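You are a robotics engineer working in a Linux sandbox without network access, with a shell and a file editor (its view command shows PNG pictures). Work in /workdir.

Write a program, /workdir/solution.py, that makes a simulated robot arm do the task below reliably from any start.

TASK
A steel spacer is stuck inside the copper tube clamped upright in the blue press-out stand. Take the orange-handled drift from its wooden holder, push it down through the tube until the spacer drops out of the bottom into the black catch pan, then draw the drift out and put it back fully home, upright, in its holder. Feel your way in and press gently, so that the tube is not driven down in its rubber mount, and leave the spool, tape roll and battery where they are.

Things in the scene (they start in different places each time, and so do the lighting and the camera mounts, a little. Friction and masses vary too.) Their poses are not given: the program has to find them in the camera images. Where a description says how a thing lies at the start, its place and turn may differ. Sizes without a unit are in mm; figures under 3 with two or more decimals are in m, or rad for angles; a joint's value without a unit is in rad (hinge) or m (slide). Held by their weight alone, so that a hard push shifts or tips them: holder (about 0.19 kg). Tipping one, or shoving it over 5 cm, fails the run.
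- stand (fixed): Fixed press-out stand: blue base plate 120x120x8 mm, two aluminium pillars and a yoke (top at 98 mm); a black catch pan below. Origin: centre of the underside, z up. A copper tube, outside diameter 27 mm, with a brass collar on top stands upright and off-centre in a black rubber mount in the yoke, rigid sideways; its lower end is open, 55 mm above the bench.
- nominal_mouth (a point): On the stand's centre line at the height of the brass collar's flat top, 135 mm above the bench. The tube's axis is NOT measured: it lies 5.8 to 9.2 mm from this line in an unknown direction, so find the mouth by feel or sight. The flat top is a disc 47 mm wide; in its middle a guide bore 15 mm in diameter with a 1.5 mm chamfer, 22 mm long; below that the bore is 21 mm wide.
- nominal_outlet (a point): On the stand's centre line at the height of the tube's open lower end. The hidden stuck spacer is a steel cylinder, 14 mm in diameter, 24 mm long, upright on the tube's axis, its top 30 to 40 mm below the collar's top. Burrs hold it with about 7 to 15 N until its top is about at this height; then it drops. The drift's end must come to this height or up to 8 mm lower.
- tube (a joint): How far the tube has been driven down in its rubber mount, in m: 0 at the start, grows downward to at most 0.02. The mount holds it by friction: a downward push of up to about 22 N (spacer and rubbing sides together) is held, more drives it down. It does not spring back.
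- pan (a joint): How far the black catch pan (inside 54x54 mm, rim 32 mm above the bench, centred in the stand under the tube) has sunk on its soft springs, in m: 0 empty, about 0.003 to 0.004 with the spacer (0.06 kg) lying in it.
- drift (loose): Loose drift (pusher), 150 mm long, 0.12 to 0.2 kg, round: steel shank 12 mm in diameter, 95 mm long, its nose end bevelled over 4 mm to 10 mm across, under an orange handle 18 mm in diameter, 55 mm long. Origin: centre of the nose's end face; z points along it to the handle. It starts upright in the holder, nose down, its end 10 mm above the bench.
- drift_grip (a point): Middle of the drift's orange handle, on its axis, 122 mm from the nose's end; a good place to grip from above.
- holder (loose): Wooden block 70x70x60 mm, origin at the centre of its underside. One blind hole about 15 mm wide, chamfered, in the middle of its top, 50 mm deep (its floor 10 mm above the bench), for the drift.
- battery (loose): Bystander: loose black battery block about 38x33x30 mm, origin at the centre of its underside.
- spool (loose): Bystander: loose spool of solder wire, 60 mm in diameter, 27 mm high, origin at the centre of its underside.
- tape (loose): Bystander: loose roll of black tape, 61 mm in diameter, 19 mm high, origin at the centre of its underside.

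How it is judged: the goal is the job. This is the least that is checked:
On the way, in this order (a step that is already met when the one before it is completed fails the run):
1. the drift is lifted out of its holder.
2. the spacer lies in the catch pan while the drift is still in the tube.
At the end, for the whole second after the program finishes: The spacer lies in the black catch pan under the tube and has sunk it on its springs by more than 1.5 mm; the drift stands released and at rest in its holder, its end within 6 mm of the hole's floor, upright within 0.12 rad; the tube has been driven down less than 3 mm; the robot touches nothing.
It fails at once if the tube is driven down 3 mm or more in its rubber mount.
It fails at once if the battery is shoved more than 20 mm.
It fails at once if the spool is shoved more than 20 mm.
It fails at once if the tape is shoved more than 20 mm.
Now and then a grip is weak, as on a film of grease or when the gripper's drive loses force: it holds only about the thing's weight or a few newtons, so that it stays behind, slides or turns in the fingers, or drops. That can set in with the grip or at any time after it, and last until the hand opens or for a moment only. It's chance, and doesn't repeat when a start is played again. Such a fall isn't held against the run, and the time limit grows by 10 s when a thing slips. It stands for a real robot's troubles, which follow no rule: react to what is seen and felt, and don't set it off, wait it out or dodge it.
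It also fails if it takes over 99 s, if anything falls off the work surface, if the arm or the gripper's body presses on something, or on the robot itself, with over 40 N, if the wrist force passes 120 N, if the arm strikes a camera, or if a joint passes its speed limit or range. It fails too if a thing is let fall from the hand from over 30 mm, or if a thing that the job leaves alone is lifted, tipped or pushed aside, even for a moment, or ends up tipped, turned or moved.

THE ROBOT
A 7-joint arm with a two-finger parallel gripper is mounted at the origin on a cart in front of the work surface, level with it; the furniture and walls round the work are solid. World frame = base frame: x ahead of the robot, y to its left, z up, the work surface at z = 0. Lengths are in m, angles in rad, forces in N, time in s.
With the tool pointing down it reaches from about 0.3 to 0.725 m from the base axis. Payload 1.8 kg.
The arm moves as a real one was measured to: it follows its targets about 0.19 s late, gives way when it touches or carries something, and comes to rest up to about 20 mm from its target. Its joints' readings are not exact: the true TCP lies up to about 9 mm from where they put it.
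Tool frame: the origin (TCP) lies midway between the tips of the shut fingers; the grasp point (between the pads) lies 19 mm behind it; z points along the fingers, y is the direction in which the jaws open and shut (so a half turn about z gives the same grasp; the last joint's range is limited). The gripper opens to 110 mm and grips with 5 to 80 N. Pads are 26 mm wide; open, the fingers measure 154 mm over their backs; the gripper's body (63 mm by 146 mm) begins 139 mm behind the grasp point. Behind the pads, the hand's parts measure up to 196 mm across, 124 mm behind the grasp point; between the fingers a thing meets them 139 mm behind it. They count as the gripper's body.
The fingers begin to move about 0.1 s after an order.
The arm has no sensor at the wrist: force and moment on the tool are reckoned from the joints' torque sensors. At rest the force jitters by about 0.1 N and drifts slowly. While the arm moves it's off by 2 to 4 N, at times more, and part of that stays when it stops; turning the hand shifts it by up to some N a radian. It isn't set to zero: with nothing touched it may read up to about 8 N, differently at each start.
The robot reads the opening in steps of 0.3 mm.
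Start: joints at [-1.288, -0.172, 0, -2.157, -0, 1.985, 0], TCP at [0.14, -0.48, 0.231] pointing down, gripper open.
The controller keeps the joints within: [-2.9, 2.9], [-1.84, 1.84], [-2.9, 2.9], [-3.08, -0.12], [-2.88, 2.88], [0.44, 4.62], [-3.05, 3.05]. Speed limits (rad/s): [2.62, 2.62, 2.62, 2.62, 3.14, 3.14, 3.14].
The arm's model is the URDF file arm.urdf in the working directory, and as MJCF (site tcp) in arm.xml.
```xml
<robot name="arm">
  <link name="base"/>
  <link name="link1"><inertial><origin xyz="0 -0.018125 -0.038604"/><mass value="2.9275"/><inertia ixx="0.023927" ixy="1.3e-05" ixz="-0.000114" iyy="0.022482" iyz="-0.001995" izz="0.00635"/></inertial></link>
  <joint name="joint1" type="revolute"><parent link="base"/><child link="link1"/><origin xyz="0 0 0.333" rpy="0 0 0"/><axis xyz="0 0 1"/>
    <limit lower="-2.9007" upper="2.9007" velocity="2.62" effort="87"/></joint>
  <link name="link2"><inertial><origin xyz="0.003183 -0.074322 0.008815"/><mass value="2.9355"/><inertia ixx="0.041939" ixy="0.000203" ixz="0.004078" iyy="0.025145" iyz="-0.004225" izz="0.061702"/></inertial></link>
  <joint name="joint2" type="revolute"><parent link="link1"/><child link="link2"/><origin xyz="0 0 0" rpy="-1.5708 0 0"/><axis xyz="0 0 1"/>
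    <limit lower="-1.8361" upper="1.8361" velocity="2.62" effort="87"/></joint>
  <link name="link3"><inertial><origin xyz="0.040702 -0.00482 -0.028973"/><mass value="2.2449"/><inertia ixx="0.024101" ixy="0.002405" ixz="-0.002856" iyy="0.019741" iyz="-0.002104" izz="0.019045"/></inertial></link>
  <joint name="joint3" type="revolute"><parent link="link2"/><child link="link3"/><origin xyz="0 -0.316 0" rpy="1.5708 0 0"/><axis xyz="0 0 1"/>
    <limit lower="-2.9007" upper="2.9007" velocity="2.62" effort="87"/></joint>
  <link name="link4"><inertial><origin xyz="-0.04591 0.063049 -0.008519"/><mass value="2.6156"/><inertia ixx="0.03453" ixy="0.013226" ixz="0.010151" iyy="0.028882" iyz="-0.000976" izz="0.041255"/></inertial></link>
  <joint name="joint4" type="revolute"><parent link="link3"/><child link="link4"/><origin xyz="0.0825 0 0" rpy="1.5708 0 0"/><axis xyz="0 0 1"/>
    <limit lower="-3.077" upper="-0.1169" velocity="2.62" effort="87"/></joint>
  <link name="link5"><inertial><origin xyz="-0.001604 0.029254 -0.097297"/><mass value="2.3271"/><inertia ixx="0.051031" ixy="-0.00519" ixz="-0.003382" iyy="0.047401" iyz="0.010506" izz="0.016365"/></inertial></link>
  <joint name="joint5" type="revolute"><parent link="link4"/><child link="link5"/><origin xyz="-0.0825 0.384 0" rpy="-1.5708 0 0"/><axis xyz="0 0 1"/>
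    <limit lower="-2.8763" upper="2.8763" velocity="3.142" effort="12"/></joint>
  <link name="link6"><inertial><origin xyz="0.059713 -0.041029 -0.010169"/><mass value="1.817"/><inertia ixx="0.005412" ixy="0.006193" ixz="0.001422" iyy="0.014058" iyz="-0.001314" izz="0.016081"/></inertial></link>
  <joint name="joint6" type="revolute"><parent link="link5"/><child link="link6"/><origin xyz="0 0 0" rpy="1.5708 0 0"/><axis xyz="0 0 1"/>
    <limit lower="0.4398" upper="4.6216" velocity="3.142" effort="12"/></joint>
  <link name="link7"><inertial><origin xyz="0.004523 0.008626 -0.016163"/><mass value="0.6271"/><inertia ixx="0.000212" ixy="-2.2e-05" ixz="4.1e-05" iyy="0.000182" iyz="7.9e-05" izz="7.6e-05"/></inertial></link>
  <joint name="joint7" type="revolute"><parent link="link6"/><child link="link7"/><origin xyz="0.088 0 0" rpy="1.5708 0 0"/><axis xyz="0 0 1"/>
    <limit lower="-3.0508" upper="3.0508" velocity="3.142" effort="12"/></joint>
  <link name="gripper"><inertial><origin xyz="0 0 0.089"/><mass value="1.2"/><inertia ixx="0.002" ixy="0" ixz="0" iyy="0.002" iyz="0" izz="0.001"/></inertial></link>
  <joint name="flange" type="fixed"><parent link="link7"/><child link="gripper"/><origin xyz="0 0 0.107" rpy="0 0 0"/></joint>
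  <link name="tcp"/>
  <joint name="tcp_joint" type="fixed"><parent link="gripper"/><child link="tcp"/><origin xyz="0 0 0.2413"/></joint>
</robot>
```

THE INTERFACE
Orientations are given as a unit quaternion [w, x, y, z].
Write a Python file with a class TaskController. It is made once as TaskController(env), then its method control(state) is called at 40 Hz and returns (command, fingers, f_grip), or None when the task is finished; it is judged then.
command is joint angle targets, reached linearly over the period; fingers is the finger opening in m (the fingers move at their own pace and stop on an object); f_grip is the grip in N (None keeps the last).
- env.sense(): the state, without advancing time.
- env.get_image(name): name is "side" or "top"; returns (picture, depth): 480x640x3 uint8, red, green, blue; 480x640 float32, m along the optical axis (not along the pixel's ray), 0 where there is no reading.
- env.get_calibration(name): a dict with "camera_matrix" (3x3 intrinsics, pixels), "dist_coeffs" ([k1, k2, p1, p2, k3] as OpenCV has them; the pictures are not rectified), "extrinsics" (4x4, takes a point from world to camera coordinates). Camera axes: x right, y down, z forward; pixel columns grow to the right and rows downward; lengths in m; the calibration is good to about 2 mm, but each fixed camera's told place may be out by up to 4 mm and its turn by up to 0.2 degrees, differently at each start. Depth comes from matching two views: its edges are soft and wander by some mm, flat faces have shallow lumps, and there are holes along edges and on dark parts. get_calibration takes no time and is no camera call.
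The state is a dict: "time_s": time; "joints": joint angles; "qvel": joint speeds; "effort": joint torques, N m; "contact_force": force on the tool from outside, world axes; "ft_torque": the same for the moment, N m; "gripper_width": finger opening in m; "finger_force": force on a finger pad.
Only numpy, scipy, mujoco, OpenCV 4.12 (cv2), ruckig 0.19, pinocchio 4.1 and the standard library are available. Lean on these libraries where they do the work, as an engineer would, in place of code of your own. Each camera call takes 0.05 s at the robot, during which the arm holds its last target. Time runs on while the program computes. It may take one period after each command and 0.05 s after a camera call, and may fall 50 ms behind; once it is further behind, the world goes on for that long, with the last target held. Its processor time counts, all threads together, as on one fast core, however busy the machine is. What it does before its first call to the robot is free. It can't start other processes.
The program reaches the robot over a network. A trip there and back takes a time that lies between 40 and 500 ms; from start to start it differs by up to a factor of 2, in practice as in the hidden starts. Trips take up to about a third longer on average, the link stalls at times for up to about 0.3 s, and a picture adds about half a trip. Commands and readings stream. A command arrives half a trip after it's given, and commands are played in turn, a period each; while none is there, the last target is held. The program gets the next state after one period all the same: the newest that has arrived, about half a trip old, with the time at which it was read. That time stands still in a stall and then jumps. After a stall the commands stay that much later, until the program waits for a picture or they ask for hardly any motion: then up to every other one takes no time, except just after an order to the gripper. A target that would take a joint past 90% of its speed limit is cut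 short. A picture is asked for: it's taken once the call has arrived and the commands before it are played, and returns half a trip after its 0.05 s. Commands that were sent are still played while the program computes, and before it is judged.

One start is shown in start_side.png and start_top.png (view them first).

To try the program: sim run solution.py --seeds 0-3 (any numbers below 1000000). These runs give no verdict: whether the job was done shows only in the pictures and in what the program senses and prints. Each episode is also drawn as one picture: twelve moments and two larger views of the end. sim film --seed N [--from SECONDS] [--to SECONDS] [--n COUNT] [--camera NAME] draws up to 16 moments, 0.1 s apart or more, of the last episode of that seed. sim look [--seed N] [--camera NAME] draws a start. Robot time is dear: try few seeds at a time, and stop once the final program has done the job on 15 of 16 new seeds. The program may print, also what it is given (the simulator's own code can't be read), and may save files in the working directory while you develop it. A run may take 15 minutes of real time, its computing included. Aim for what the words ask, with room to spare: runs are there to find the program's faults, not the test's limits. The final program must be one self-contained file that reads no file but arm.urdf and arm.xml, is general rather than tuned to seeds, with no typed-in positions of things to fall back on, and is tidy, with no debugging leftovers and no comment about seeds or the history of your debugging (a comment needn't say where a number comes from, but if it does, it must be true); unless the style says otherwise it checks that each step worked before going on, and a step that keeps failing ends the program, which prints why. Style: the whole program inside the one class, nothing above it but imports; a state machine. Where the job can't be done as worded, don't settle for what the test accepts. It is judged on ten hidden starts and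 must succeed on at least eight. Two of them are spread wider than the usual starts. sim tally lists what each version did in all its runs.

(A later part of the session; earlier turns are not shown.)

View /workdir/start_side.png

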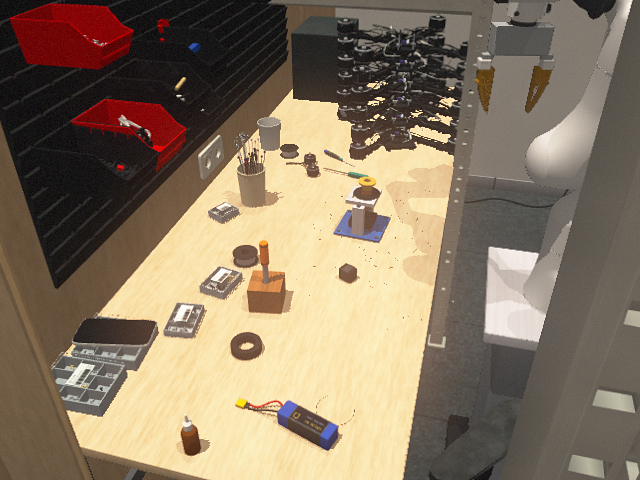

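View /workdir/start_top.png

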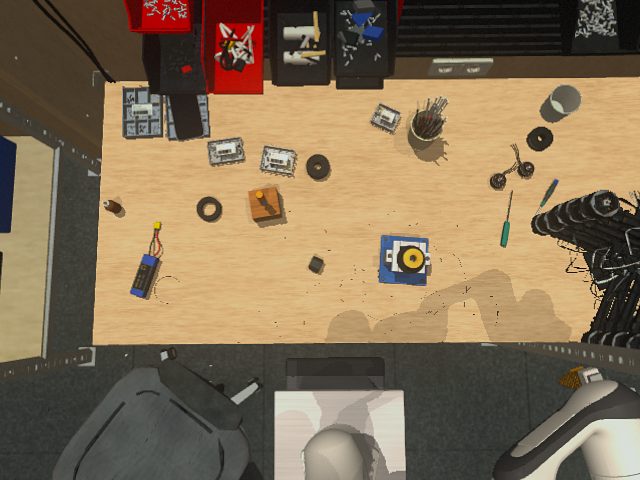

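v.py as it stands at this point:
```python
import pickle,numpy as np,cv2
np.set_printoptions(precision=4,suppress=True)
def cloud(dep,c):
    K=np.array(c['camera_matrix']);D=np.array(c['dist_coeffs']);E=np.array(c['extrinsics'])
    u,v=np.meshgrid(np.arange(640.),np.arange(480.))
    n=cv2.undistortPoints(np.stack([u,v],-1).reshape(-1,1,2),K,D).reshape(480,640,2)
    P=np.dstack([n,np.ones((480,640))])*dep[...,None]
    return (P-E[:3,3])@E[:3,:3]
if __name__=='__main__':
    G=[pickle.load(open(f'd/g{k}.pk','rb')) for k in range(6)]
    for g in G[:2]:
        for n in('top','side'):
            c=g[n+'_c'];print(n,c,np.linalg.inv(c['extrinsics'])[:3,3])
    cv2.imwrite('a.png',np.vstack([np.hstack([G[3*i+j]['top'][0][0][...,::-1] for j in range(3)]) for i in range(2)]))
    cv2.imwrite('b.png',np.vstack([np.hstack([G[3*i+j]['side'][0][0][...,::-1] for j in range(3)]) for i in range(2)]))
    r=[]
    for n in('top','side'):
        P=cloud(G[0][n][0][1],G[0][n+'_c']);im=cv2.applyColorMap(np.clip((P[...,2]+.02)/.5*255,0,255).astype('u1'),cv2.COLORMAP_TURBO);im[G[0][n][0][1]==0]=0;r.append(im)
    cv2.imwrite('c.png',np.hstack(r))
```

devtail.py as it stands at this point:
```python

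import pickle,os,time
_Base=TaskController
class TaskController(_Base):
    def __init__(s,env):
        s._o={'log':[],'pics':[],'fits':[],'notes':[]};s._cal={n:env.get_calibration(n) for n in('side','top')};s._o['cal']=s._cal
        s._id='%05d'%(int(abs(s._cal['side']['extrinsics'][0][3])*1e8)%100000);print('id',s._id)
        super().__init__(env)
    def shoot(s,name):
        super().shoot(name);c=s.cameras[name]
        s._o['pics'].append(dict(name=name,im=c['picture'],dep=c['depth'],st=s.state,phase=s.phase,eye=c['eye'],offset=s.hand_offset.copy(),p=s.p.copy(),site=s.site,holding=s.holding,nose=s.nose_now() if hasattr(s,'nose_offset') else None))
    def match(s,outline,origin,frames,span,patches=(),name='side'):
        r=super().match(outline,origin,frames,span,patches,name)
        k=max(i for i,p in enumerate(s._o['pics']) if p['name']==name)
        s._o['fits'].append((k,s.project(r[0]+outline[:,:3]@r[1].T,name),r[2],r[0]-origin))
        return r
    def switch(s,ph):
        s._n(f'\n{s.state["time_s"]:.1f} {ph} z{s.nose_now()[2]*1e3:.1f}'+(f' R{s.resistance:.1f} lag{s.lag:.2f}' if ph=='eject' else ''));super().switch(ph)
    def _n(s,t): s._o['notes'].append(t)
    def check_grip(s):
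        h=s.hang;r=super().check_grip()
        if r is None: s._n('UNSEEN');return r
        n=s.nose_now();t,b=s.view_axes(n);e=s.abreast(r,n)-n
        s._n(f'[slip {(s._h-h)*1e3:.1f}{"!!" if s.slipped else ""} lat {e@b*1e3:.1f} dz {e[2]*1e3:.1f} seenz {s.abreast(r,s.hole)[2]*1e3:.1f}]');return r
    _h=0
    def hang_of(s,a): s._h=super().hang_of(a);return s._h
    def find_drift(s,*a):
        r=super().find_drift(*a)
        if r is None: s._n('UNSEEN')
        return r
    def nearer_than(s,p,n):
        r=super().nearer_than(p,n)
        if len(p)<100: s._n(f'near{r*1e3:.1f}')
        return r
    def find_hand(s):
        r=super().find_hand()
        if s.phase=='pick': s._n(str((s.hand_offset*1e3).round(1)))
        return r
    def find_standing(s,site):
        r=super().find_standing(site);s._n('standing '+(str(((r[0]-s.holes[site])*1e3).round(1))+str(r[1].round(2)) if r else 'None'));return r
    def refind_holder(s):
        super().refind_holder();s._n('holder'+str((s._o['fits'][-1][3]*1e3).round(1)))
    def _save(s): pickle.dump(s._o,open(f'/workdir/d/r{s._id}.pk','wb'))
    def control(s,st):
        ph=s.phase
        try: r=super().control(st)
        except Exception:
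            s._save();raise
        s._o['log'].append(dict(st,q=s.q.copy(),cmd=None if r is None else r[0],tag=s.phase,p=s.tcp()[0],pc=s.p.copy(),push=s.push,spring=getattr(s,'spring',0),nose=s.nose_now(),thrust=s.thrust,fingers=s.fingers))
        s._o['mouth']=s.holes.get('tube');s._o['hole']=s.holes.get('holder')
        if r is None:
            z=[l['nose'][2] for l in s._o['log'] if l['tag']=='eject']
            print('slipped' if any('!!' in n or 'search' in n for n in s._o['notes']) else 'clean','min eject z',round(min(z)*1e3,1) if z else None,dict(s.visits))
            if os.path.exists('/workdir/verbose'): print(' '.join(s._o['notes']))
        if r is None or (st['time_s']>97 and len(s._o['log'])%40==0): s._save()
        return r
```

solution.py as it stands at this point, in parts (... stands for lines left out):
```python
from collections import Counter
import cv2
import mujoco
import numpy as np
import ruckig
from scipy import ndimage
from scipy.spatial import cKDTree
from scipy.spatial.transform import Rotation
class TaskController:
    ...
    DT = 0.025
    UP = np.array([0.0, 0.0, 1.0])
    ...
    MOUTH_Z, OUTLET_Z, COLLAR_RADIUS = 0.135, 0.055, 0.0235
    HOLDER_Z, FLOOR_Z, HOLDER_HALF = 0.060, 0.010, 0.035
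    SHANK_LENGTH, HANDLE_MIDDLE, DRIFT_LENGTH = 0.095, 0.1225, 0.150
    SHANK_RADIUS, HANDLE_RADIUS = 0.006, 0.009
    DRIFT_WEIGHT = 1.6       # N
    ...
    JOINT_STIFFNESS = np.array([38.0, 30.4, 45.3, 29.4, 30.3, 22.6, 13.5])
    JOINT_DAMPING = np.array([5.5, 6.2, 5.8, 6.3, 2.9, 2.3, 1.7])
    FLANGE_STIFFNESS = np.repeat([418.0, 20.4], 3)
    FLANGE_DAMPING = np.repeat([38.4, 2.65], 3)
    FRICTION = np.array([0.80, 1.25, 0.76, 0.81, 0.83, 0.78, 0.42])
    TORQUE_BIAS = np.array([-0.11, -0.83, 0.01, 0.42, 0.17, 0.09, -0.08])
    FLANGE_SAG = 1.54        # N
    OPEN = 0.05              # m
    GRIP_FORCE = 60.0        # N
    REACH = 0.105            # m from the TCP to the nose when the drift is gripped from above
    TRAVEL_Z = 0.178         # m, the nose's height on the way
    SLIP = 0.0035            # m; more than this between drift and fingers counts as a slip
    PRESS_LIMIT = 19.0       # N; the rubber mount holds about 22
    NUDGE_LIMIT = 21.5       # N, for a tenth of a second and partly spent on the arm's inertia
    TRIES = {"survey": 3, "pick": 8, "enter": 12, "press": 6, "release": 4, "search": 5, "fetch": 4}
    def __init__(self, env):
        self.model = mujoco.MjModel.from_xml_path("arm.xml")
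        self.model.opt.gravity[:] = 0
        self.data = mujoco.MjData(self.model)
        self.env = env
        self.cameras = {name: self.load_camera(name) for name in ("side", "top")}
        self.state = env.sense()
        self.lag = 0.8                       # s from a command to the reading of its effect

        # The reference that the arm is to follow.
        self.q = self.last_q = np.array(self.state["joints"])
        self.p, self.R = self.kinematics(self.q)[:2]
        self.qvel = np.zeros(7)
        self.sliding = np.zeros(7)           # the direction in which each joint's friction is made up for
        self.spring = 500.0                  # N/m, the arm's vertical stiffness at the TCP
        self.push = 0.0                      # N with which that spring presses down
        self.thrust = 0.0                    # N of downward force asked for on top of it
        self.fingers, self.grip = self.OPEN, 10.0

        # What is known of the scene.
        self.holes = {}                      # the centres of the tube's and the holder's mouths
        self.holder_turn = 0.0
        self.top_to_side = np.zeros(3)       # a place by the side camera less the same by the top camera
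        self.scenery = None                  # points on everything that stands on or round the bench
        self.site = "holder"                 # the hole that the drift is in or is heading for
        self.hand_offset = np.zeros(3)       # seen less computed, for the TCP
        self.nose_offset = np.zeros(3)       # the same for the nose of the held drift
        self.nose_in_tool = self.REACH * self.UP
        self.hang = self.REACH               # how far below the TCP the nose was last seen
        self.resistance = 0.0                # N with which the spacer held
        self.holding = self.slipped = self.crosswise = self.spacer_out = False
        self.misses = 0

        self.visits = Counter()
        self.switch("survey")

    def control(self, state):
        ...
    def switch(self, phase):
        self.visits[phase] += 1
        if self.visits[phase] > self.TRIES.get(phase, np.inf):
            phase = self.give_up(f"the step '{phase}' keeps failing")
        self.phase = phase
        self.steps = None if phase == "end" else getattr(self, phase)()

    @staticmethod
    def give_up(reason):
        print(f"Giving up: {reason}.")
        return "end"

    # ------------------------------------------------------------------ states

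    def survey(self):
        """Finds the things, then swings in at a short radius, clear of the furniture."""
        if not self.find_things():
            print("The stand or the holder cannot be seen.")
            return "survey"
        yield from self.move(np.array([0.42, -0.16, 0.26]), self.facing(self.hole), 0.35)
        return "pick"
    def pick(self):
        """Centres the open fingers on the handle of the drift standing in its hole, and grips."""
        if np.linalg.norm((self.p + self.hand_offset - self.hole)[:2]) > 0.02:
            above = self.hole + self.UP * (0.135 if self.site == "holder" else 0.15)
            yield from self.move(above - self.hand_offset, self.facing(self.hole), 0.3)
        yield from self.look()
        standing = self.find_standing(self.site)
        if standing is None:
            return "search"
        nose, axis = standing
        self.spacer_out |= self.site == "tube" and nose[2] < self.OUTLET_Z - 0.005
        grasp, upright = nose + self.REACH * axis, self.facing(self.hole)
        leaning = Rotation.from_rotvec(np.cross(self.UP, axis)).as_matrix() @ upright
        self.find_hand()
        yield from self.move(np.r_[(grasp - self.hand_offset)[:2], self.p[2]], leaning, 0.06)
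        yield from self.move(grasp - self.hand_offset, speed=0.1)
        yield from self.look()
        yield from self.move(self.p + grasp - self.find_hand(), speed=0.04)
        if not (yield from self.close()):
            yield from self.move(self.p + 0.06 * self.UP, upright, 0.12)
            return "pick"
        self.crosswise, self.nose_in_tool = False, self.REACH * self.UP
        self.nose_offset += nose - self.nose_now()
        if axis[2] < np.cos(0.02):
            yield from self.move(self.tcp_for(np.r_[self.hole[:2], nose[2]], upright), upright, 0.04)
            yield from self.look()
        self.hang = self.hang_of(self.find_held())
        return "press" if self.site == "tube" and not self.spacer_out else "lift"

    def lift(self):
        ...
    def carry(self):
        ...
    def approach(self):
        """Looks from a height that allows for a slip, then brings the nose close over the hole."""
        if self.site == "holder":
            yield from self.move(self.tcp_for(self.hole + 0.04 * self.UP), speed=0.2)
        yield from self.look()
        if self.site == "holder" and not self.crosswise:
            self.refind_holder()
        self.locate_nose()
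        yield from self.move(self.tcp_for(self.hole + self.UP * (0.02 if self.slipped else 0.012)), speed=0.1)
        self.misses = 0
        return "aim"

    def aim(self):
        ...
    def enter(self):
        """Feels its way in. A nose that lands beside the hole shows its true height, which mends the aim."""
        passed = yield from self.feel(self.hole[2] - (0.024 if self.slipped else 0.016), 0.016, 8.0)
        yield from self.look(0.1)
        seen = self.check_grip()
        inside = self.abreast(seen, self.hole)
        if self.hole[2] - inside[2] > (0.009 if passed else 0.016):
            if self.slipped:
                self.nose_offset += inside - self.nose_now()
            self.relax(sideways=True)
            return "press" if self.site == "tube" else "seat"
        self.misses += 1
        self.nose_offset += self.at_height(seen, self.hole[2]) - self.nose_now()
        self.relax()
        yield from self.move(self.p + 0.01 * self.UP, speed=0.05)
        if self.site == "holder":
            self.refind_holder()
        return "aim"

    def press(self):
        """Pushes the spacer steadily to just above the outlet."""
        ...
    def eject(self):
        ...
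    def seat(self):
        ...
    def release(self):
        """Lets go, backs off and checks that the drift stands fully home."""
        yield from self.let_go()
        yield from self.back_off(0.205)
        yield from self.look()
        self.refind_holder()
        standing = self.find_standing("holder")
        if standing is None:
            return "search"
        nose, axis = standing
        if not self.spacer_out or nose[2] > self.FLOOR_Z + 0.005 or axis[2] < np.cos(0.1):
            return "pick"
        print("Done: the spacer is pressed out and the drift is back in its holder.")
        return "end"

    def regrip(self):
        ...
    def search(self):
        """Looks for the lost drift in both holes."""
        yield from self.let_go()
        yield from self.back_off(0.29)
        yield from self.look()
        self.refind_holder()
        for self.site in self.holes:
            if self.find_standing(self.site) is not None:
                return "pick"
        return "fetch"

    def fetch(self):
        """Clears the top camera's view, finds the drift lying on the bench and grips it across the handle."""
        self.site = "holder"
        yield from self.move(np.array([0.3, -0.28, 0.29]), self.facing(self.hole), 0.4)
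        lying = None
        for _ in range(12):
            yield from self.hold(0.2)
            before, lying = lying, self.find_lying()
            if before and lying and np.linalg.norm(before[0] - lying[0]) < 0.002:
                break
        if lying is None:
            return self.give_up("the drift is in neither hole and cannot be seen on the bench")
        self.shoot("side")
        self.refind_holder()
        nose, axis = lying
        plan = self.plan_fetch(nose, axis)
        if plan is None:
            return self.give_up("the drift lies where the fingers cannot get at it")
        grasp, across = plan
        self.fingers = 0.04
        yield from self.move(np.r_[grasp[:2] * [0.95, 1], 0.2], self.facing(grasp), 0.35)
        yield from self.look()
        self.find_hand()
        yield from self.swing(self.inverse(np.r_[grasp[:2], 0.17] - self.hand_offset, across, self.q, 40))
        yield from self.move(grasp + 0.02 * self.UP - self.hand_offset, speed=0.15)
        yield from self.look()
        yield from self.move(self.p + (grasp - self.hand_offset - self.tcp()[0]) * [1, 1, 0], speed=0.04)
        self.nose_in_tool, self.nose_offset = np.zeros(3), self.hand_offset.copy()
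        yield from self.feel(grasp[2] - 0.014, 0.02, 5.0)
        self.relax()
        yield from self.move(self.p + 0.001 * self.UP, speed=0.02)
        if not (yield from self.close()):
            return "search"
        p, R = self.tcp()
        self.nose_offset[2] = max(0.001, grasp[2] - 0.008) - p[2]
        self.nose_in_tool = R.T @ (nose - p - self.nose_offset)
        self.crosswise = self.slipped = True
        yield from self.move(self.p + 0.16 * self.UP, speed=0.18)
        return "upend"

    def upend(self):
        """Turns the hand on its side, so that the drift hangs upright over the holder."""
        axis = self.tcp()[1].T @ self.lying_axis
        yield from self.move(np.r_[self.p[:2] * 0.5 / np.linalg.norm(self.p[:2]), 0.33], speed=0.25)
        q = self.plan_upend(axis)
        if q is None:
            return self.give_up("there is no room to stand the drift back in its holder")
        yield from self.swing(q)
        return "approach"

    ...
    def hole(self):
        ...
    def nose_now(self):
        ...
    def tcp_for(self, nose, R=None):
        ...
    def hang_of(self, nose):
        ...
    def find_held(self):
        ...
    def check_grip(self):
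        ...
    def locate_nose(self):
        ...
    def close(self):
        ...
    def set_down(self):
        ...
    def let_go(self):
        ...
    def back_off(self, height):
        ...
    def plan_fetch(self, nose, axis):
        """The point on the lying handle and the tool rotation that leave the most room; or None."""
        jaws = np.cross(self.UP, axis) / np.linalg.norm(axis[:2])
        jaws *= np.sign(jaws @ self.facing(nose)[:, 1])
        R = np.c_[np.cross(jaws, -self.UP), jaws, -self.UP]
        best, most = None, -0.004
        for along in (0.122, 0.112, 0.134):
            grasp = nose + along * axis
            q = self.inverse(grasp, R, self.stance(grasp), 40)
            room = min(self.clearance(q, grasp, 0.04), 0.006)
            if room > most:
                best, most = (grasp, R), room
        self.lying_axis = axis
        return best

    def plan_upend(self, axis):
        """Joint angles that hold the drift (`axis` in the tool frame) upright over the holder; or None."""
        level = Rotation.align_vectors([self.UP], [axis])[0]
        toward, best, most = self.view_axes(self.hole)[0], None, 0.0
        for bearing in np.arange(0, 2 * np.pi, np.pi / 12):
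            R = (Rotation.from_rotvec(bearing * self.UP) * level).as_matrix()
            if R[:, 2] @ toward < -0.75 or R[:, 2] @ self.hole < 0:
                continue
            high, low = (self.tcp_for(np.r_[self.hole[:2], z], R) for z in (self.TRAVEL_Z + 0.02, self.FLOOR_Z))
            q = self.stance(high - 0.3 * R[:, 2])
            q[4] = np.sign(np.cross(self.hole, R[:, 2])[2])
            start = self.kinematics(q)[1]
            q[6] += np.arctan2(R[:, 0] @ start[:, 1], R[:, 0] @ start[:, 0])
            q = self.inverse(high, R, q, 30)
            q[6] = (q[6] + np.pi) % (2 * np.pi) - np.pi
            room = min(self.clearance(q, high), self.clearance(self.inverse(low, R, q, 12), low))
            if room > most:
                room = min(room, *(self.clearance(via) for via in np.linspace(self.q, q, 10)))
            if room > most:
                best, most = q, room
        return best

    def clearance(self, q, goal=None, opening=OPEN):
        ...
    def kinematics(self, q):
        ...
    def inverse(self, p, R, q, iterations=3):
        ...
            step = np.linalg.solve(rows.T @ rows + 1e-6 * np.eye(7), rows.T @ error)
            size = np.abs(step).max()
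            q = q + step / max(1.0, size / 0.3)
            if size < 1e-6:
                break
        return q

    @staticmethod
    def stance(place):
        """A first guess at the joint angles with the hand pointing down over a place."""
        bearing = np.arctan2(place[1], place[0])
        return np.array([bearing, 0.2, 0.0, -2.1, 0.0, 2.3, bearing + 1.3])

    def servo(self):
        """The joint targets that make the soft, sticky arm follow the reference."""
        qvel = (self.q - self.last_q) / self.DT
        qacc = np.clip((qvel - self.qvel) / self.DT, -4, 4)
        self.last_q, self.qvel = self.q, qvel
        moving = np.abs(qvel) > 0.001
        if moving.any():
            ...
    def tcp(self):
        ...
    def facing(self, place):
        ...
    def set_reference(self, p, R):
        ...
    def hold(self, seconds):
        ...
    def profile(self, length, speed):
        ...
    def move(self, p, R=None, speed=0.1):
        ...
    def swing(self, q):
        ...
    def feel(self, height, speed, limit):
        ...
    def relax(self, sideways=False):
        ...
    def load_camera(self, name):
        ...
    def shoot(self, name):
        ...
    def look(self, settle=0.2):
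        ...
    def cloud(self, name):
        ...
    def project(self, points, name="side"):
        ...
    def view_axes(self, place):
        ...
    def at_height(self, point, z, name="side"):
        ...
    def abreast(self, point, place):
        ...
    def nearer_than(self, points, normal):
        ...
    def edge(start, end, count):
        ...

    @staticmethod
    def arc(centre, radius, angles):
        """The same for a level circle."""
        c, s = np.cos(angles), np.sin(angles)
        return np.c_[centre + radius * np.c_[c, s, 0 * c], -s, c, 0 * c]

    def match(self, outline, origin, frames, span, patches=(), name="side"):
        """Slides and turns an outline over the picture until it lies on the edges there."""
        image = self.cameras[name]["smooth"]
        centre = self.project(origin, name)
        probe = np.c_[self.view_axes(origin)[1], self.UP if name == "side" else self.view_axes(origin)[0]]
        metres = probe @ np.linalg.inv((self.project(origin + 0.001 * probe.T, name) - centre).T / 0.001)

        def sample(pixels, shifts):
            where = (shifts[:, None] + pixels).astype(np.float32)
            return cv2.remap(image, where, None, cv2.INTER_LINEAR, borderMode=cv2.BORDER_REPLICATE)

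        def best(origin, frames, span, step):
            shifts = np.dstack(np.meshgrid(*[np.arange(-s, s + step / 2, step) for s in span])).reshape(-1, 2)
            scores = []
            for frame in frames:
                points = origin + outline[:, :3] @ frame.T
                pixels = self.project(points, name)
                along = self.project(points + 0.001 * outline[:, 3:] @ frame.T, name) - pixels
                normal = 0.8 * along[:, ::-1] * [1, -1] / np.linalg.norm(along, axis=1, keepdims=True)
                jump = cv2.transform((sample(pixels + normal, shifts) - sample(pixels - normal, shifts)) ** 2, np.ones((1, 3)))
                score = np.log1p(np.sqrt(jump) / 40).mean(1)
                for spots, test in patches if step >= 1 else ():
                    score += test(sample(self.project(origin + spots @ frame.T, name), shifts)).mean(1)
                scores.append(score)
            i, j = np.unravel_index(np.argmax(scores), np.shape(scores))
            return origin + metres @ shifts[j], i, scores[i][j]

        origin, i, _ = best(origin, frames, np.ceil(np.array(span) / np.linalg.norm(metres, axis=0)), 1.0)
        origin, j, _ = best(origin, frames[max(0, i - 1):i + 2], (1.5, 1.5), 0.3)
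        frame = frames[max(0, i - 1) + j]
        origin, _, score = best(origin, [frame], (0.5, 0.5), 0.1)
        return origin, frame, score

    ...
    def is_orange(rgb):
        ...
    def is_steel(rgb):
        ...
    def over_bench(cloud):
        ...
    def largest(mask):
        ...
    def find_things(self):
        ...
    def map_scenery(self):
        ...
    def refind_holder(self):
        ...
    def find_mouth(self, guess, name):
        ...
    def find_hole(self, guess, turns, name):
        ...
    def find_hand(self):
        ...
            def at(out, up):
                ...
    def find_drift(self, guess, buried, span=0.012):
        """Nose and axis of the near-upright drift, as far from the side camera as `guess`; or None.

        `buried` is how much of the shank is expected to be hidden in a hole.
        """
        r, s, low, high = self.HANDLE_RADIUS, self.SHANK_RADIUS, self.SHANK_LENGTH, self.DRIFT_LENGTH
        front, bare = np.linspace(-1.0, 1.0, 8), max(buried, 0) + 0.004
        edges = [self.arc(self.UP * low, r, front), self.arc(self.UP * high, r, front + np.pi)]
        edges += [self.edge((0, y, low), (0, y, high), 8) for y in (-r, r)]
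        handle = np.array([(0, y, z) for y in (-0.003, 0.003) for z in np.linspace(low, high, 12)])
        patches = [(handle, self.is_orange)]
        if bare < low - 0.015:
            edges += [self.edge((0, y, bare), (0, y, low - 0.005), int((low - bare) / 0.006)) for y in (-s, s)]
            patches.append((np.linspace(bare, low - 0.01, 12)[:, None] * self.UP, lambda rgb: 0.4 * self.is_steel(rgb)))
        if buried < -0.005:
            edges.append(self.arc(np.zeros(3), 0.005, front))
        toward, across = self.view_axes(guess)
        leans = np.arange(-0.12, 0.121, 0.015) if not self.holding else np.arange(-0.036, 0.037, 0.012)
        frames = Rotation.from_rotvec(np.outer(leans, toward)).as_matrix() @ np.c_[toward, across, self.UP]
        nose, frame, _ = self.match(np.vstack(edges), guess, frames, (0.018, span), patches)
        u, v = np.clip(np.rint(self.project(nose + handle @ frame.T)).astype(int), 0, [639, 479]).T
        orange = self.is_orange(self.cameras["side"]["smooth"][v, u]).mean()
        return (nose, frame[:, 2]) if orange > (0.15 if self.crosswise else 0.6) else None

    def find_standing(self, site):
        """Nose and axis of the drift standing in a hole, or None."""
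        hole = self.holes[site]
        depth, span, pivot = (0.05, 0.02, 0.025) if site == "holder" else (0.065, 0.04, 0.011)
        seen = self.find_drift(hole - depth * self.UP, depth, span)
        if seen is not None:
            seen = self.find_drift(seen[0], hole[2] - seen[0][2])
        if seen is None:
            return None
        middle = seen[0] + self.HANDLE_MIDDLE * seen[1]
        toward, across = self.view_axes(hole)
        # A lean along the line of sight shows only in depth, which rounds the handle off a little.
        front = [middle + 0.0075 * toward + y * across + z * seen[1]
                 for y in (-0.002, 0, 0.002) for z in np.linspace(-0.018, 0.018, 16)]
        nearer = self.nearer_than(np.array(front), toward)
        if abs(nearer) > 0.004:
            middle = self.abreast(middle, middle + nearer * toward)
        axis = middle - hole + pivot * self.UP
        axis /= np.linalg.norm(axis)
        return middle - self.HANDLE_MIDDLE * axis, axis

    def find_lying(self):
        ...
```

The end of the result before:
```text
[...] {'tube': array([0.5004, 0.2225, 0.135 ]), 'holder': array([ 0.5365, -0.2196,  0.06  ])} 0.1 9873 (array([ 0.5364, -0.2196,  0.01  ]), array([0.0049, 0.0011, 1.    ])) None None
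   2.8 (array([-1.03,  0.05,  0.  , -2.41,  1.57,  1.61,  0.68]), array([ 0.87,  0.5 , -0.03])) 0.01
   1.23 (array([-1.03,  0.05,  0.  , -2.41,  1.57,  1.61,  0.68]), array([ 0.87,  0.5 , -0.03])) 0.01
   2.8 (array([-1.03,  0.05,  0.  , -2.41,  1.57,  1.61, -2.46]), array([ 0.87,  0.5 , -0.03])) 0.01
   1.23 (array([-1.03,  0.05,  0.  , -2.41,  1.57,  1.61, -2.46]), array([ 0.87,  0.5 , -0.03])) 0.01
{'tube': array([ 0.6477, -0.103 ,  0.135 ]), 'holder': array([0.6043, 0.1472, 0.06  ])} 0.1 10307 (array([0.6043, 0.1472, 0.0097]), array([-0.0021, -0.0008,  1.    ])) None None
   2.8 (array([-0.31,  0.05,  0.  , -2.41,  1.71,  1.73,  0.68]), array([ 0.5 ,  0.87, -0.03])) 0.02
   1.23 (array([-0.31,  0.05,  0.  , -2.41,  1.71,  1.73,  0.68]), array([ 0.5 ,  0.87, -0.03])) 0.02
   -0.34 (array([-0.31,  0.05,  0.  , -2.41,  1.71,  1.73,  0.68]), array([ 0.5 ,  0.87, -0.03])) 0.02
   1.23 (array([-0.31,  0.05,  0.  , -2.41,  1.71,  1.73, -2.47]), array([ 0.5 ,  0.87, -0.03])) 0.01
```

```bash
cd /workdir; python - <<'E'
s=open('solution.py').read()
s=s.replace("""        jaws *= np.sign(jaws @ self.facing(nose)[:, 1])
""","""        jaws *= np.sign(jaws @ (self.facing(nose)[:, 1] + np.cross(nose, self.UP) / np.linalg.norm(nose)))
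""").replace("        self.lying_axis = axis\n","").replace("        axis = self.tcp()[1].T @ self.lying_axis\n","").replace("self.plan_upend(axis)","self.plan_upend()")
s=s.replace("self.nose_in_tool = R.T @ (nose - p - self.nose_offset)","self.nose_in_tool, self.axis_in_tool = R.T @ (nose - p - self.nose_offset), R.T @ axis")
s=s.replace("def plan_upend(self, axis):","def plan_upend(self):").replace("hold the drift (`axis` in the tool frame) upright","hold the crosswise drift upright").replace("[self.UP], [axis])","[self.UP], [self.axis_in_tool])")
s=s.replace("        self.nose_in_tool = self.REACH * self.UP\n        self.hang","        self.nose_in_tool, self.axis_in_tool = self.REACH * self.UP, -self.UP\n        self.hang")
s=s.replace("across, self.q, 40))","across, self.stance(grasp), 40))")
open('solution.py','w').write(s)
d=open('devtail.py').read()
d=d.replace("        s._o['log'].append(","""        if r is not None and os.path.exists('/workdir/inject'):
            if not hasattr(s,'_inj'): s._inj=open('/workdir/inject').read().split();s._k=0
            ph_,nth,t0,n,w=s._inj
            if s._k or (s.phase==ph_ and s.visits[ph_]==int(nth)): s._k+=1
            if int(t0)<s._k<=int(t0)+int(n): r=(r[0],float(w),r[2])
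        s._o['log'].append(""")
open('devtail.py','w').write(d)
E
echo "carry 1 28 6 0.03" > inject; cat solution.py devtail.py > dev.py; sim run dev.py --seeds 5-6
```

```text
seed 5: stopped at 91.27 s: the program stopped with an error, or used up its computing time (91.27 s, 0.2 s of it while the program computed)
  peaks (forces smoothed over 0.04 s; joint_speed as a share of its limit): {'wrist_N': 8.52, 'joint_speed': 0.38}
  printed:
    Traceback (most recent call last):
      File "/workdir/dev.py", line 945, in control
        if r is None or (st['time_s']>97 and len(s._o['log'])%40==0): s._save()
                                                                      ~~~~~~~^^
      File "/workdir/dev.py", line 928, in _save
        def _save(s): pickle.dump(s._o,open(f'/workdir/d/r{s._id}.pk','wb'))
                      ~~~~~~~~~~~^^^^^^^^^^^^^^^^^^^^^^^^^^^^^^^^^^^^^^^^^^^
    OSError: [Errno 27] File too large
    id 70673
    Done: the spacer is pressed out and the drift is back in its holder.
    slipped min eject z 50.8 {'survey': 1, 'pick': 2, 'lift': 3, 'carry': 3, 'search': 1, 'fetch': 1, 'upend': 1, 'approach': 3, 'aim': 5, 'enter': 5, 'seat': 2, 'release': 2, 'press': 1, 'eject': 1, 'end': 1}
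    
    0.0 survey z124.8 
    2.5 pick z154.0 near-1.1 standing [ -0.1  -0.  -50. ][0. 0. 1.] [-0.1  5.1 -1.8] [-0.6  5.  -1.2] [-0.3  4.9 -1. ] 
    7.9 lift z10.0 [slip -1.4 lat -0.0 dz 0.3 seenz 36.4] 
    10.6 carry z171.1 
    11.9 search z180.1 holder[0. 0. 0.] UNSEEN standing None UNSEEN standing None 
    13.3 fetch z184.4 holder[0. 0. 0.] 
    26.6 upend z161.5 
    30.3 approach z191.8 [slip -1.4!! lat -5.8 dz 8.9 seenz 107.6] 
    32.7 aim z79.6 [slip -1.4!! lat -0.8 dz -3.0 seenz 75.3] 
    33.8 enter z75.8 [slip -1.4!! lat 2.4 dz -0.3 seenz 55.5] holder[-1.  -0.2  0. ] 
    38.6 aim z68.3 [slip -1.4!! lat -2.6 dz -1.2 seenz 62.9] 
    39.9 enter z66.2 [slip -1.4!! lat 2.4 dz 0.6 seenz 61.8] holder[-0.  -0.  -0.3] 
    43.5 aim z69.7 [slip -1.4!! lat -2.9 dz -1.2 seenz 70.1] 
    44.6 enter z66.5 [slip -1.4!! lat -0.8 dz 1.5 seenz 33.3] 
    46.9 seat z33.3 
    49.4 release z9.8 holder[-0.3 -0.1  0.6] near-2.3 standing [ -0.1  -0.  -49.1][0. 0. 1.] 
    55.2 pick z298.4 near-2.4 standing [ -0.1  -0.  -49.1][0. 0. 1.] [ 0.8  3.4 -2.8] [-0.6  4.8 -1.1] [-0.2  4.4 -2.2] 
    60.6 lift z10.9 [slip -0.1 lat -1.1 dz -0.3 seenz 36.6] 
    63.3 carry z174.7 
    65.3 approach z177.5 [slip -3.2 lat 7.0 dz 4.0 seenz 181.3] 
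    66.6 aim z147.8 [slip -1.1 lat 0.7 dz -2.2 seenz 144.0] 
    67.7 enter z143.6 [slip -0.7 lat -0.6 dz -0.7 seenz 115.3] 
    69.9 press z115.8 [slip -2.1 lat -2.6 dz 0.9 seenz 65.0] 
    74.5 eject z64.4 R3.6 lag0.18 [slip -1.8 lat -5.9 dz 0.8 seenz 51.2] 
    77.0 lift z50.8 [slip -1.5 lat 1.0 dz 0.5 seenz 77.0] 
    79.4 carry z173.9 
    81.4 approach z178.1 holder[-0.3 -0.1  0.3] [slip -0.1 lat -8.9 dz -2.1 seenz 96.9] 
    83.7 aim z78.6 [slip -0.7 lat -0.3 dz 0.6 seenz 72.5] 
    84.8 enter z67.5 [slip 0.0 lat 0.5 dz -0.9 seenz 40.1] 
    86.9 seat z41.2 
    89.1 release z10.8 holder[-0.3 -0.1  0.3] near-1.3 standing [  0.1   0.  -49.1][-0.01 -0.    1.  ] 
    91.2 end z99.6
seed 6: stopped at 90.16 s: the program stopped with an error, or used up its computing time (90.16 s, 0.23 s of it while the program computed)
  peaks (forces smoothed over 0.04 s; joint_speed as a share of its limit): {'wrist_N': 9.57, 'joint_speed': 0.42}
  printed:
    Traceback (most recent call last):
      File "/workdir/dev.py", line 945, in control
        if r is None or (st['time_s']>97 and len(s._o['log'])%40==0): s._save()
                                                                      ~~~~~~~^^
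      File "/workdir/dev.py", line 928, in _save
        def _save(s): pickle.dump(s._o,open(f'/workdir/d/r{s._id}.pk','wb'))
                      ~~~~~~~~~~~^^^^^^^^^^^^^^^^^^^^^^^^^^^^^^^^^^^^^^^^^^^
    OSError: [Errno 27] File too large
    id 99919
    Done: the spacer is pressed out and the drift is back in its holder.
    slipped min eject z 50.6 {'survey': 1, 'pick': 2, 'lift': 3, 'carry': 3, 'search': 1, 'fetch': 1, 'upend': 1, 'approach': 3, 'aim': 4, 'enter': 4, 'seat': 2, 'release': 2, 'press': 1, 'eject': 1, 'end': 1}
    
    0.0 survey z124.8 
    2.4 pick z152.4 near0.6 standing [  0.1   0.  -49.7][-0. -0.  1.] [-5.5  5.4 -0.6] [-5.3  5.5 -0.5] [-5.2  5.2 -0.6] 
    9.0 lift z10.3 [slip 0.4 lat 1.8 dz -0.6 seenz 34.6] 
    11.7 carry z165.4 
    13.0 search z179.9 holder[0. 0. 0.] UNSEEN standing None UNSEEN standing None 
    14.6 fetch z185.6 holder[0. 0. 0.] 
    27.8 upend z157.7 
    32.7 approach z193.9 [slip 0.4!! lat -5.8 dz 8.3 seenz 107.4] 
    35.0 aim z80.6 [slip 0.4!! lat -0.2 dz 0.3 seenz 78.5] 
    36.0 enter z76.2 [slip 0.4!! lat 0.4 dz 0.5 seenz 53.6] holder[0. 0. 0.] 
    41.1 aim z65.8 [slip 0.4!! lat -0.7 dz -1.5 seenz 59.4] 
    42.4 enter z68.0 [slip 0.4!! lat -0.4 dz -0.3 seenz 32.7] 
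    45.3 seat z32.7 
    47.4 release z11.5 holder[0.2 0.1 0. ] near-2.3 standing [ -0.1  -0.  -48.9][0. 0. 1.] 
    54.5 pick z303.2 near-0.8 standing [ -0.1  -0.1 -49.1][0.01 0.   1.  ] [-6.   6.5 -0.7] [-5.4  5.3 -0.7] [-5.2  4.9 -1. ] 
    59.9 lift z10.9 [slip 0.3 lat 1.0 dz -0.6 seenz 35.4] 
    62.6 carry z169.4 
    64.4 approach z177.9 [slip 0.5 lat -3.9 dz -2.4 seenz 175.3] 
    65.8 aim z146.8 [slip 0.6 lat -0.3 dz 0.3 seenz 145.1] 
    66.8 enter z144.0 [slip 1.5 lat 0.3 dz -0.5 seenz 116.0] 
    69.1 press z116.6 [slip 1.2 lat 1.2 dz 0.1 seenz 63.1] 
    73.6 eject z63.7 R3.4 lag0.16 [slip 0.8 lat 0.5 dz 0.0 seenz 49.9] 
    76.1 lift z50.6 [slip 0.5 lat 1.7 dz 0.4 seenz 76.3] 
    78.6 carry z172.0 
    80.4 approach z177.3 holder[0.2 0.1 0. ] [slip 0.3 lat 6.7 dz 1.5 seenz 98.2] 
    82.7 aim z73.0 [slip 0.3 lat 0.0 dz 0.3 seenz 70.0] 
    83.8 enter z68.8 [slip 0.7 lat -0.0 dz -0.3 seenz 41.5] 
    85.8 seat z41.8 
    87.9 release z10.8 holder[0.4 0.1 0. ] near0.4 standing [  0.3   0.1 -48.9][-0.01 -0.    1.  ] 
    90.1 end z99.3
seed 5 drawn, picture: /workdir/pics/film_18_5.png
seed 6 drawn, picture: /workdir/pics/film_18_6.png
2 run
```

```bash
cd /workdir; sed -i "s/dep=c\['depth'\],/dep=None,/" devtail.py; rm d/r70673.pk d/r99919.pk; sim film --seed 5 --from 12 --to 56 --n 16 --camera side
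```

View /workdir/pics/film_18_6.png

```text
picture: /workdir/pics/part_1_5.png
```

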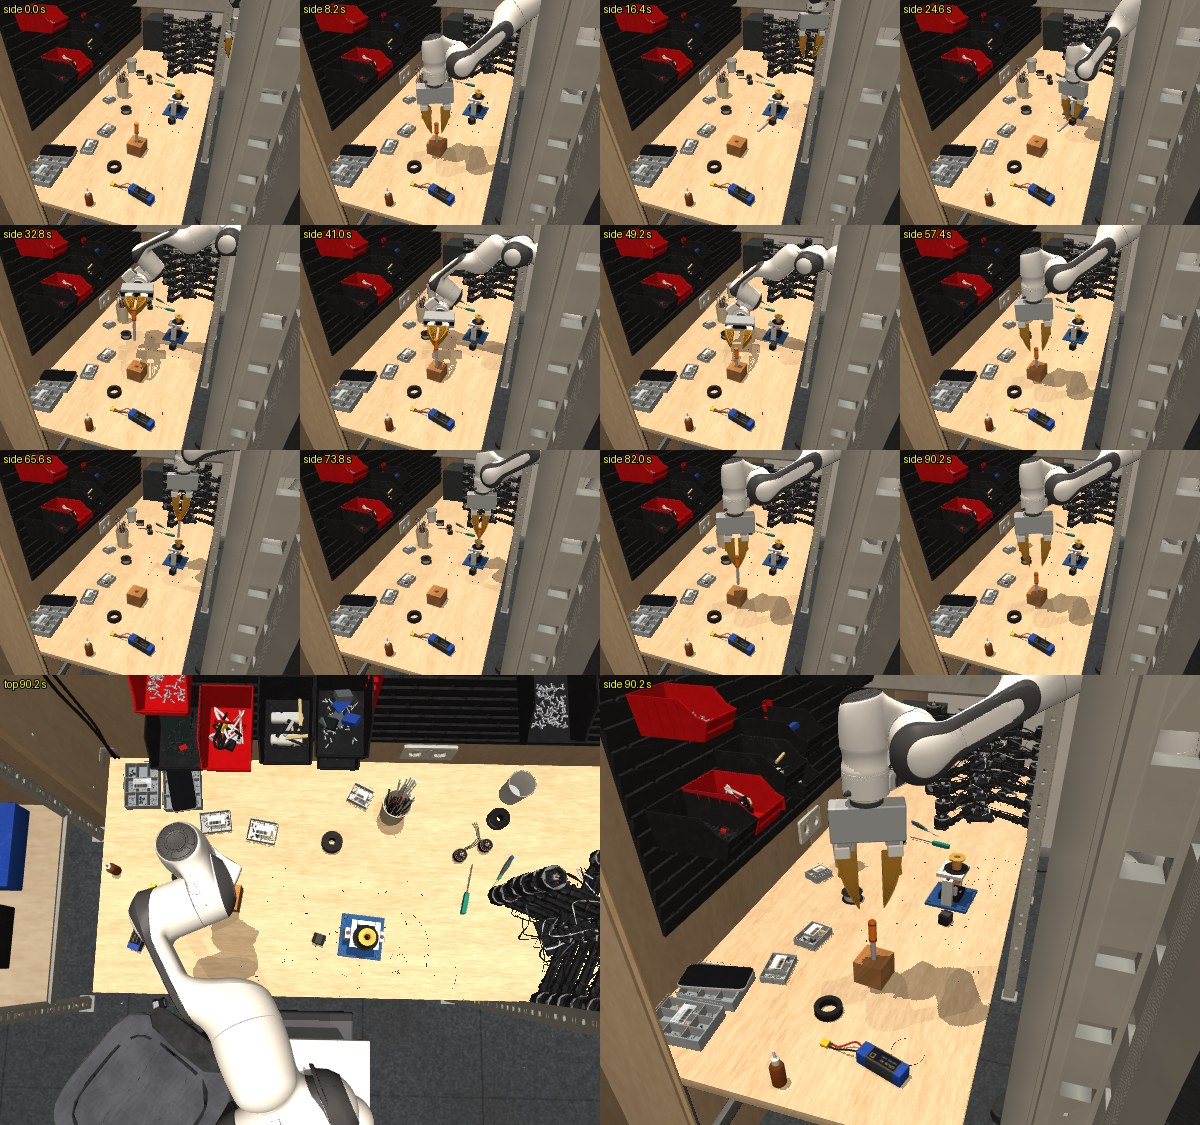

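```bash
cd /workdir; python - <<'E'
s=open('solution.py').read()
s=s.replace('''        """Looks for the lost drift in both holes."""''','''        """Looks for the lost drift in the nearer hole."""''')
s=s.replace('''        self.refind_holder()
        for self.site in self.holes:
            if self.find_standing(self.site) is not None:
                return "pick"
        return "fetch"
''','''        self.site = min(self.holes, key=lambda site: np.linalg.norm((self.holes[site] - self.p)[:2]))
        return "fetch" if self.find_standing() is None else "pick"
''').replace("self.find_standing(self.site)","self.find_standing()").replace('self.find_standing("holder")',"self.find_standing()")
s=s.replace('''    def find_standing(self, site):
        """Nose and axis of the drift standing in a hole, or None."""
        hole = self.holes[site]
        depth, span, pivot = (0.05, 0.02, 0.025) if site == "holder"''','''    def find_standing(self):
        """Nose and axis of the drift standing in the current hole, or None."""
        hole = self.hole
        depth, span, pivot = (0.05, 0.02, 0.025) if self.site == "holder"''').replace("the drift is in neither hole and cannot be seen on the bench","the dropped drift cannot be seen")
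s=s.replace("for spots, test in patches if step >= 1 else ():","for spots, test in patches if step >= 1 else patches[:fine]:").replace('patches=(), name="side"):','patches=(), name="side", fine=0):')
s=s.replace('''        """Slides and turns an outline over the picture until it lies on the edges there."""''','''        """Slides and turns an outline over the picture until it lies on the edges there.

        `patches` are pairs of points and a test of their colours that adds to the score; the
        first `fine` of them also count below a pixel. Returns the origin, frame and score.
        """''')
s=s.replace('''        patches = [(handle, self.is_orange)]
''','''        rings = np.array([self.arc(self.UP * (z + dz), r, 0.5 * front)[:, :3] for dz in (-0.0035, 0, 0.0035)
                          for z in (low + 0.005, high - 0.005)]).reshape(-1, 3)
        patches = [(rings, self.ring_contrast), (handle, self.is_orange)]
''').replace("(0.018, span), patches)","(0.018, span), patches, fine=1)")
s=s.replace('''    @staticmethod
    def over_bench''','''    @staticmethod
    def ring_contrast(rgb):
        """For points below, on and above the handle's two dark rings: how much darker the rings are."""
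        below, ring, above = np.split(rgb[..., 0] - rgb[..., 2], 3, axis=1)
        return RW * np.clip((below + above - 2 * ring) / (np.abs(below + above) + 40), -0.3, 0.3)

    @staticmethod
    def over_bench''')
open('t.py','w').write(s)
d=open('devtail.py').read()
d=d.replace("def find_standing(s,site):\n        r=super().find_standing(site)","def find_standing(s):\n        site=s.site;r=super().find_standing()").replace("patches=(),name='side'):","patches=(),name='side',fine=0):").replace("span,patches,name)","span,patches,name,fine)")
open('devtail.py','w').write(d)
E
cat > rn.py <<'E'
from v import *;import t,glob
for RW in (0,.5,1,2,4):
  t.RW=RW;E_=[];S_=[]
  for f in ('53689','69623','19807'):
    o=pickle.load(open(f'd/r{f}.pk','rb'))
    class E:
        def sense(s):return o['pics'][0]['st']
        def get_calibration(s,n):return o['cal'][n]
    c=t.TaskController(E());c.holes={'tube':o['mouth'],'holder':o['hole']};c.holding=True;H=[]
    P=[p for p in o['pics'] if p['holding']]
    if f=='53689': P=P[2:]
    for p in P:
        cam=c.cameras['side'];cam.update(picture=p['im'],depth=p['dep'],eye=p['eye'],smooth=cv2.GaussianBlur(p['im'].astype('f4'),(5,5),.7));c.state=p['st'];c.site=p['site'];c.hand_offset=p['offset']
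        c.nose_offset=c.nose_offset+p['nose']-c.nose_now();H.append(c.hang_of(c.find_held())*1e3)
    H=np.array(H);print(RW,(H-105).round(1),H.std().round(2))
E
python rn.py
cat > hi.py <<'E'
from v import *;import t,mujoco,collections
t.RW=1
g=pickle.load(open('d/g0.pk','rb'))
def trial(F,place,delay,rel,kerr=1):
    class E:
        def sense(s):return g['s0']
        def get_calibration(s,n):return g[n+'_c']
    class C(t.TaskController):
        def look(s,settle=.2): yield from s.hold(settle+delay*.025+.05)
        def check_grip(s): return s.nose_now()
    c=C(E());w=C(E());c.lag=delay*.025;p=np.r_[place,.119+.105];c.holes['tube']=np.r_[place,.135];c.site='tube';c.holding=True
    c.p,c.R=p,c.facing(p);q=c.q=c.last_q=c.inverse(p,c.R,c.stance(p),40);v=q*0;c.state=dict(joints=q,qvel=v,contact_force=np.zeros(3),gripper_width=.014);c.switch('press')
    Q=collections.deque([c.state]*delay);zs=.1;dt=.005;lam=np.zeros(8);prev=c.servo();lo=1;n=0;pk=0
    while c.phase in('press','eject'):
        r=c.control(Q.popleft());n+=1
        if r is None:break
        for k in range(5):
            u=prev+(r[0]-prev)*(k+1)/5;P,R,J,Fl=w.kinematics(q);K=kerr*(np.diag(c.JOINT_STIFFNESS)+Fl.T*c.FLANGE_STIFFNESS@Fl);D=np.diag(c.JOINT_DAMPING)+Fl.T*c.FLANGE_DAMPING@Fl
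            mujoco.mj_forward(w.model,w.data);M=np.zeros((7,7));mujoco.mj_fullM(w.model,w.data,M);Hi=np.linalg.inv(M/dt+D);A=np.vstack([np.eye(7),J[2]]);W=A@Hi@A.T
            v0=Hi@(M@v/dt+K@(u-q)-c.TORQUE_BIAS-Fl[2]*c.FLANGE_SAG-J[2]*1.6);b=A@v0;z=P[2]-.105;b[7]+=max(0,z-zs)/dt
            hi=np.r_[c.FRICTION,F if zs>rel else 0];l=np.r_[-c.FRICTION,0]
            for it in range(10):
                for j in range(8): lam[j]=min(hi[j],max(l[j],lam[j]-(b[j]+W[j]@lam)/W[j,j]))
            v=v0+Hi@A.T@lam;q=q+v*dt;zs=min(zs,z);lo=min(lo,z);pk=max(pk,lam[7])
        prev=r[0];Q.append(dict(joints=q,qvel=v,contact_force=np.array([0,0,lam[7]]),gripper_width=.014))
    print(F,place,delay,rel,kerr,'->',c.phase,f'{n/40:.1f}s lowest {lo*1e3:.1f} R {c.resistance:.1f} peak {pk:.1f}',c.visits['press'])
for F in(7,15,17):
    for rel in (.06,.056):
        trial(F,[.45,0],7,rel);trial(F,[.65,.2],14,rel,.95)
trial(50,[.55,0],8,.06,1.05)
E
python hi.py
```

```text
0 [1.8 1.7 1.8 0.8 0.8 2.5 2.2 2.3 1.5 2.1] 0.56
0 [-0.7 -1.2  0.6  1.3  1.4  1.1  1.9  0.4  0.   0.3] 0.91
0 [ 1.   1.6  1.7  3.2 -1.5  0.9  1.8  1.2  1.   1.1] 1.12
0.5 [1.5 1.2 1.5 1.6 1.  2.2 1.7 1.7 1.5 1.8] 0.3
0.5 [ 0.1  0.5  0.4  1.3  1.4  0.2  0.5 -0.1 -0.5 -0.4] 0.59
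0.5 [ 0.5  1.4  1.2  1.7  0.3  1.2  1.5  0.9  0.4 -0. ] 0.56
1 [1.2 1.2 1.5 1.6 1.  2.  1.7 1.7 1.5 1.8] 0.29
1 [ 0.1  0.5  0.4  1.2  1.4 -0.1  0.4 -0.4 -0.6 -0.4] 0.63
1 [0.5 1.1 0.9 1.4 0.3 1.2 1.5 0.7 0.4 0.3] 0.45
2 [1.2 1.2 1.5 1.4 1.  1.6 1.5 1.7 1.5 1.8] 0.24
2 [ 0.1  0.5  0.1  1.2  1.2 -0.1  0.4 -0.4 -0.6 -0.4] 0.6
2 [ 0.2  1.1  0.9  1.4  0.3  1.2  1.2  0.7  0.4 -0.3] 0.52
4 [1.2 1.2 1.5 1.6 1.1 1.7 1.5 1.4 1.5 1.8] 0.22
4 [ 0.1  0.5  0.1  1.2  1.2 -0.4  0.1 -0.7 -0.6 -0.4] 0.66
4 [0.2 0.8 0.9 1.4 0.3 1.2 1.2 0.7 0.1 0. ] 0.49
7 [0.45, 0] 7 0.06 1 -> lift 7.7s lowest 50.9 R 6.6 peak 7.0 1
7 [0.65, 0.2] 14 0.06 0.95 -> lift 9.2s lowest 50.2 R 6.2 peak 7.0 1
7 [0.45, 0] 7 0.056 1 -> lift 9.6s lowest 51.1 R 6.6 peak 7.0 1
7 [0.65, 0.2] 14 0.056 0.95 -> lift 9.9s lowest 50.2 R 6.2 peak 7.0 1
15 [0.45, 0] 7 0.06 1 -> lift 8.9s lowest 51.2 R 14.7 peak 15.0 1
15 [0.65, 0.2] 14 0.06 0.95 -> lift 9.8s lowest 44.3 R 14.6 peak 15.0 1
15 [0.45, 0] 7 0.056 1 -> lift 8.9s lowest 51.2 R 14.7 peak 15.0 1
15 [0.65, 0.2] 14 0.056 0.95 -> lift 10.5s lowest 50.5 R 14.6 peak 15.0 1
17 [0.45, 0] 7 0.06 1 -> lift 9.0s lowest 48.1 R 16.7 peak 17.0 1
17 [0.65, 0.2] 14 0.06 0.95 -> lift 13.4s lowest 48.2 R 17.6 peak 17.0 1
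17 [0.45, 0] 7 0.056 1 -> lift 9.2s lowest 44.8 R 16.7 peak 17.0 1
17 [0.65, 0.2] 14 0.056 0.95 -> lift 13.7s lowest 44.8 R 17.6 peak 17.0 1
Giving up: the step 'press' keeps failing.
50 [0.55, 0] 8 0.06 1.05 -> end 28.4s lowest 100.0 R 18.8 peak 21.0 7
```

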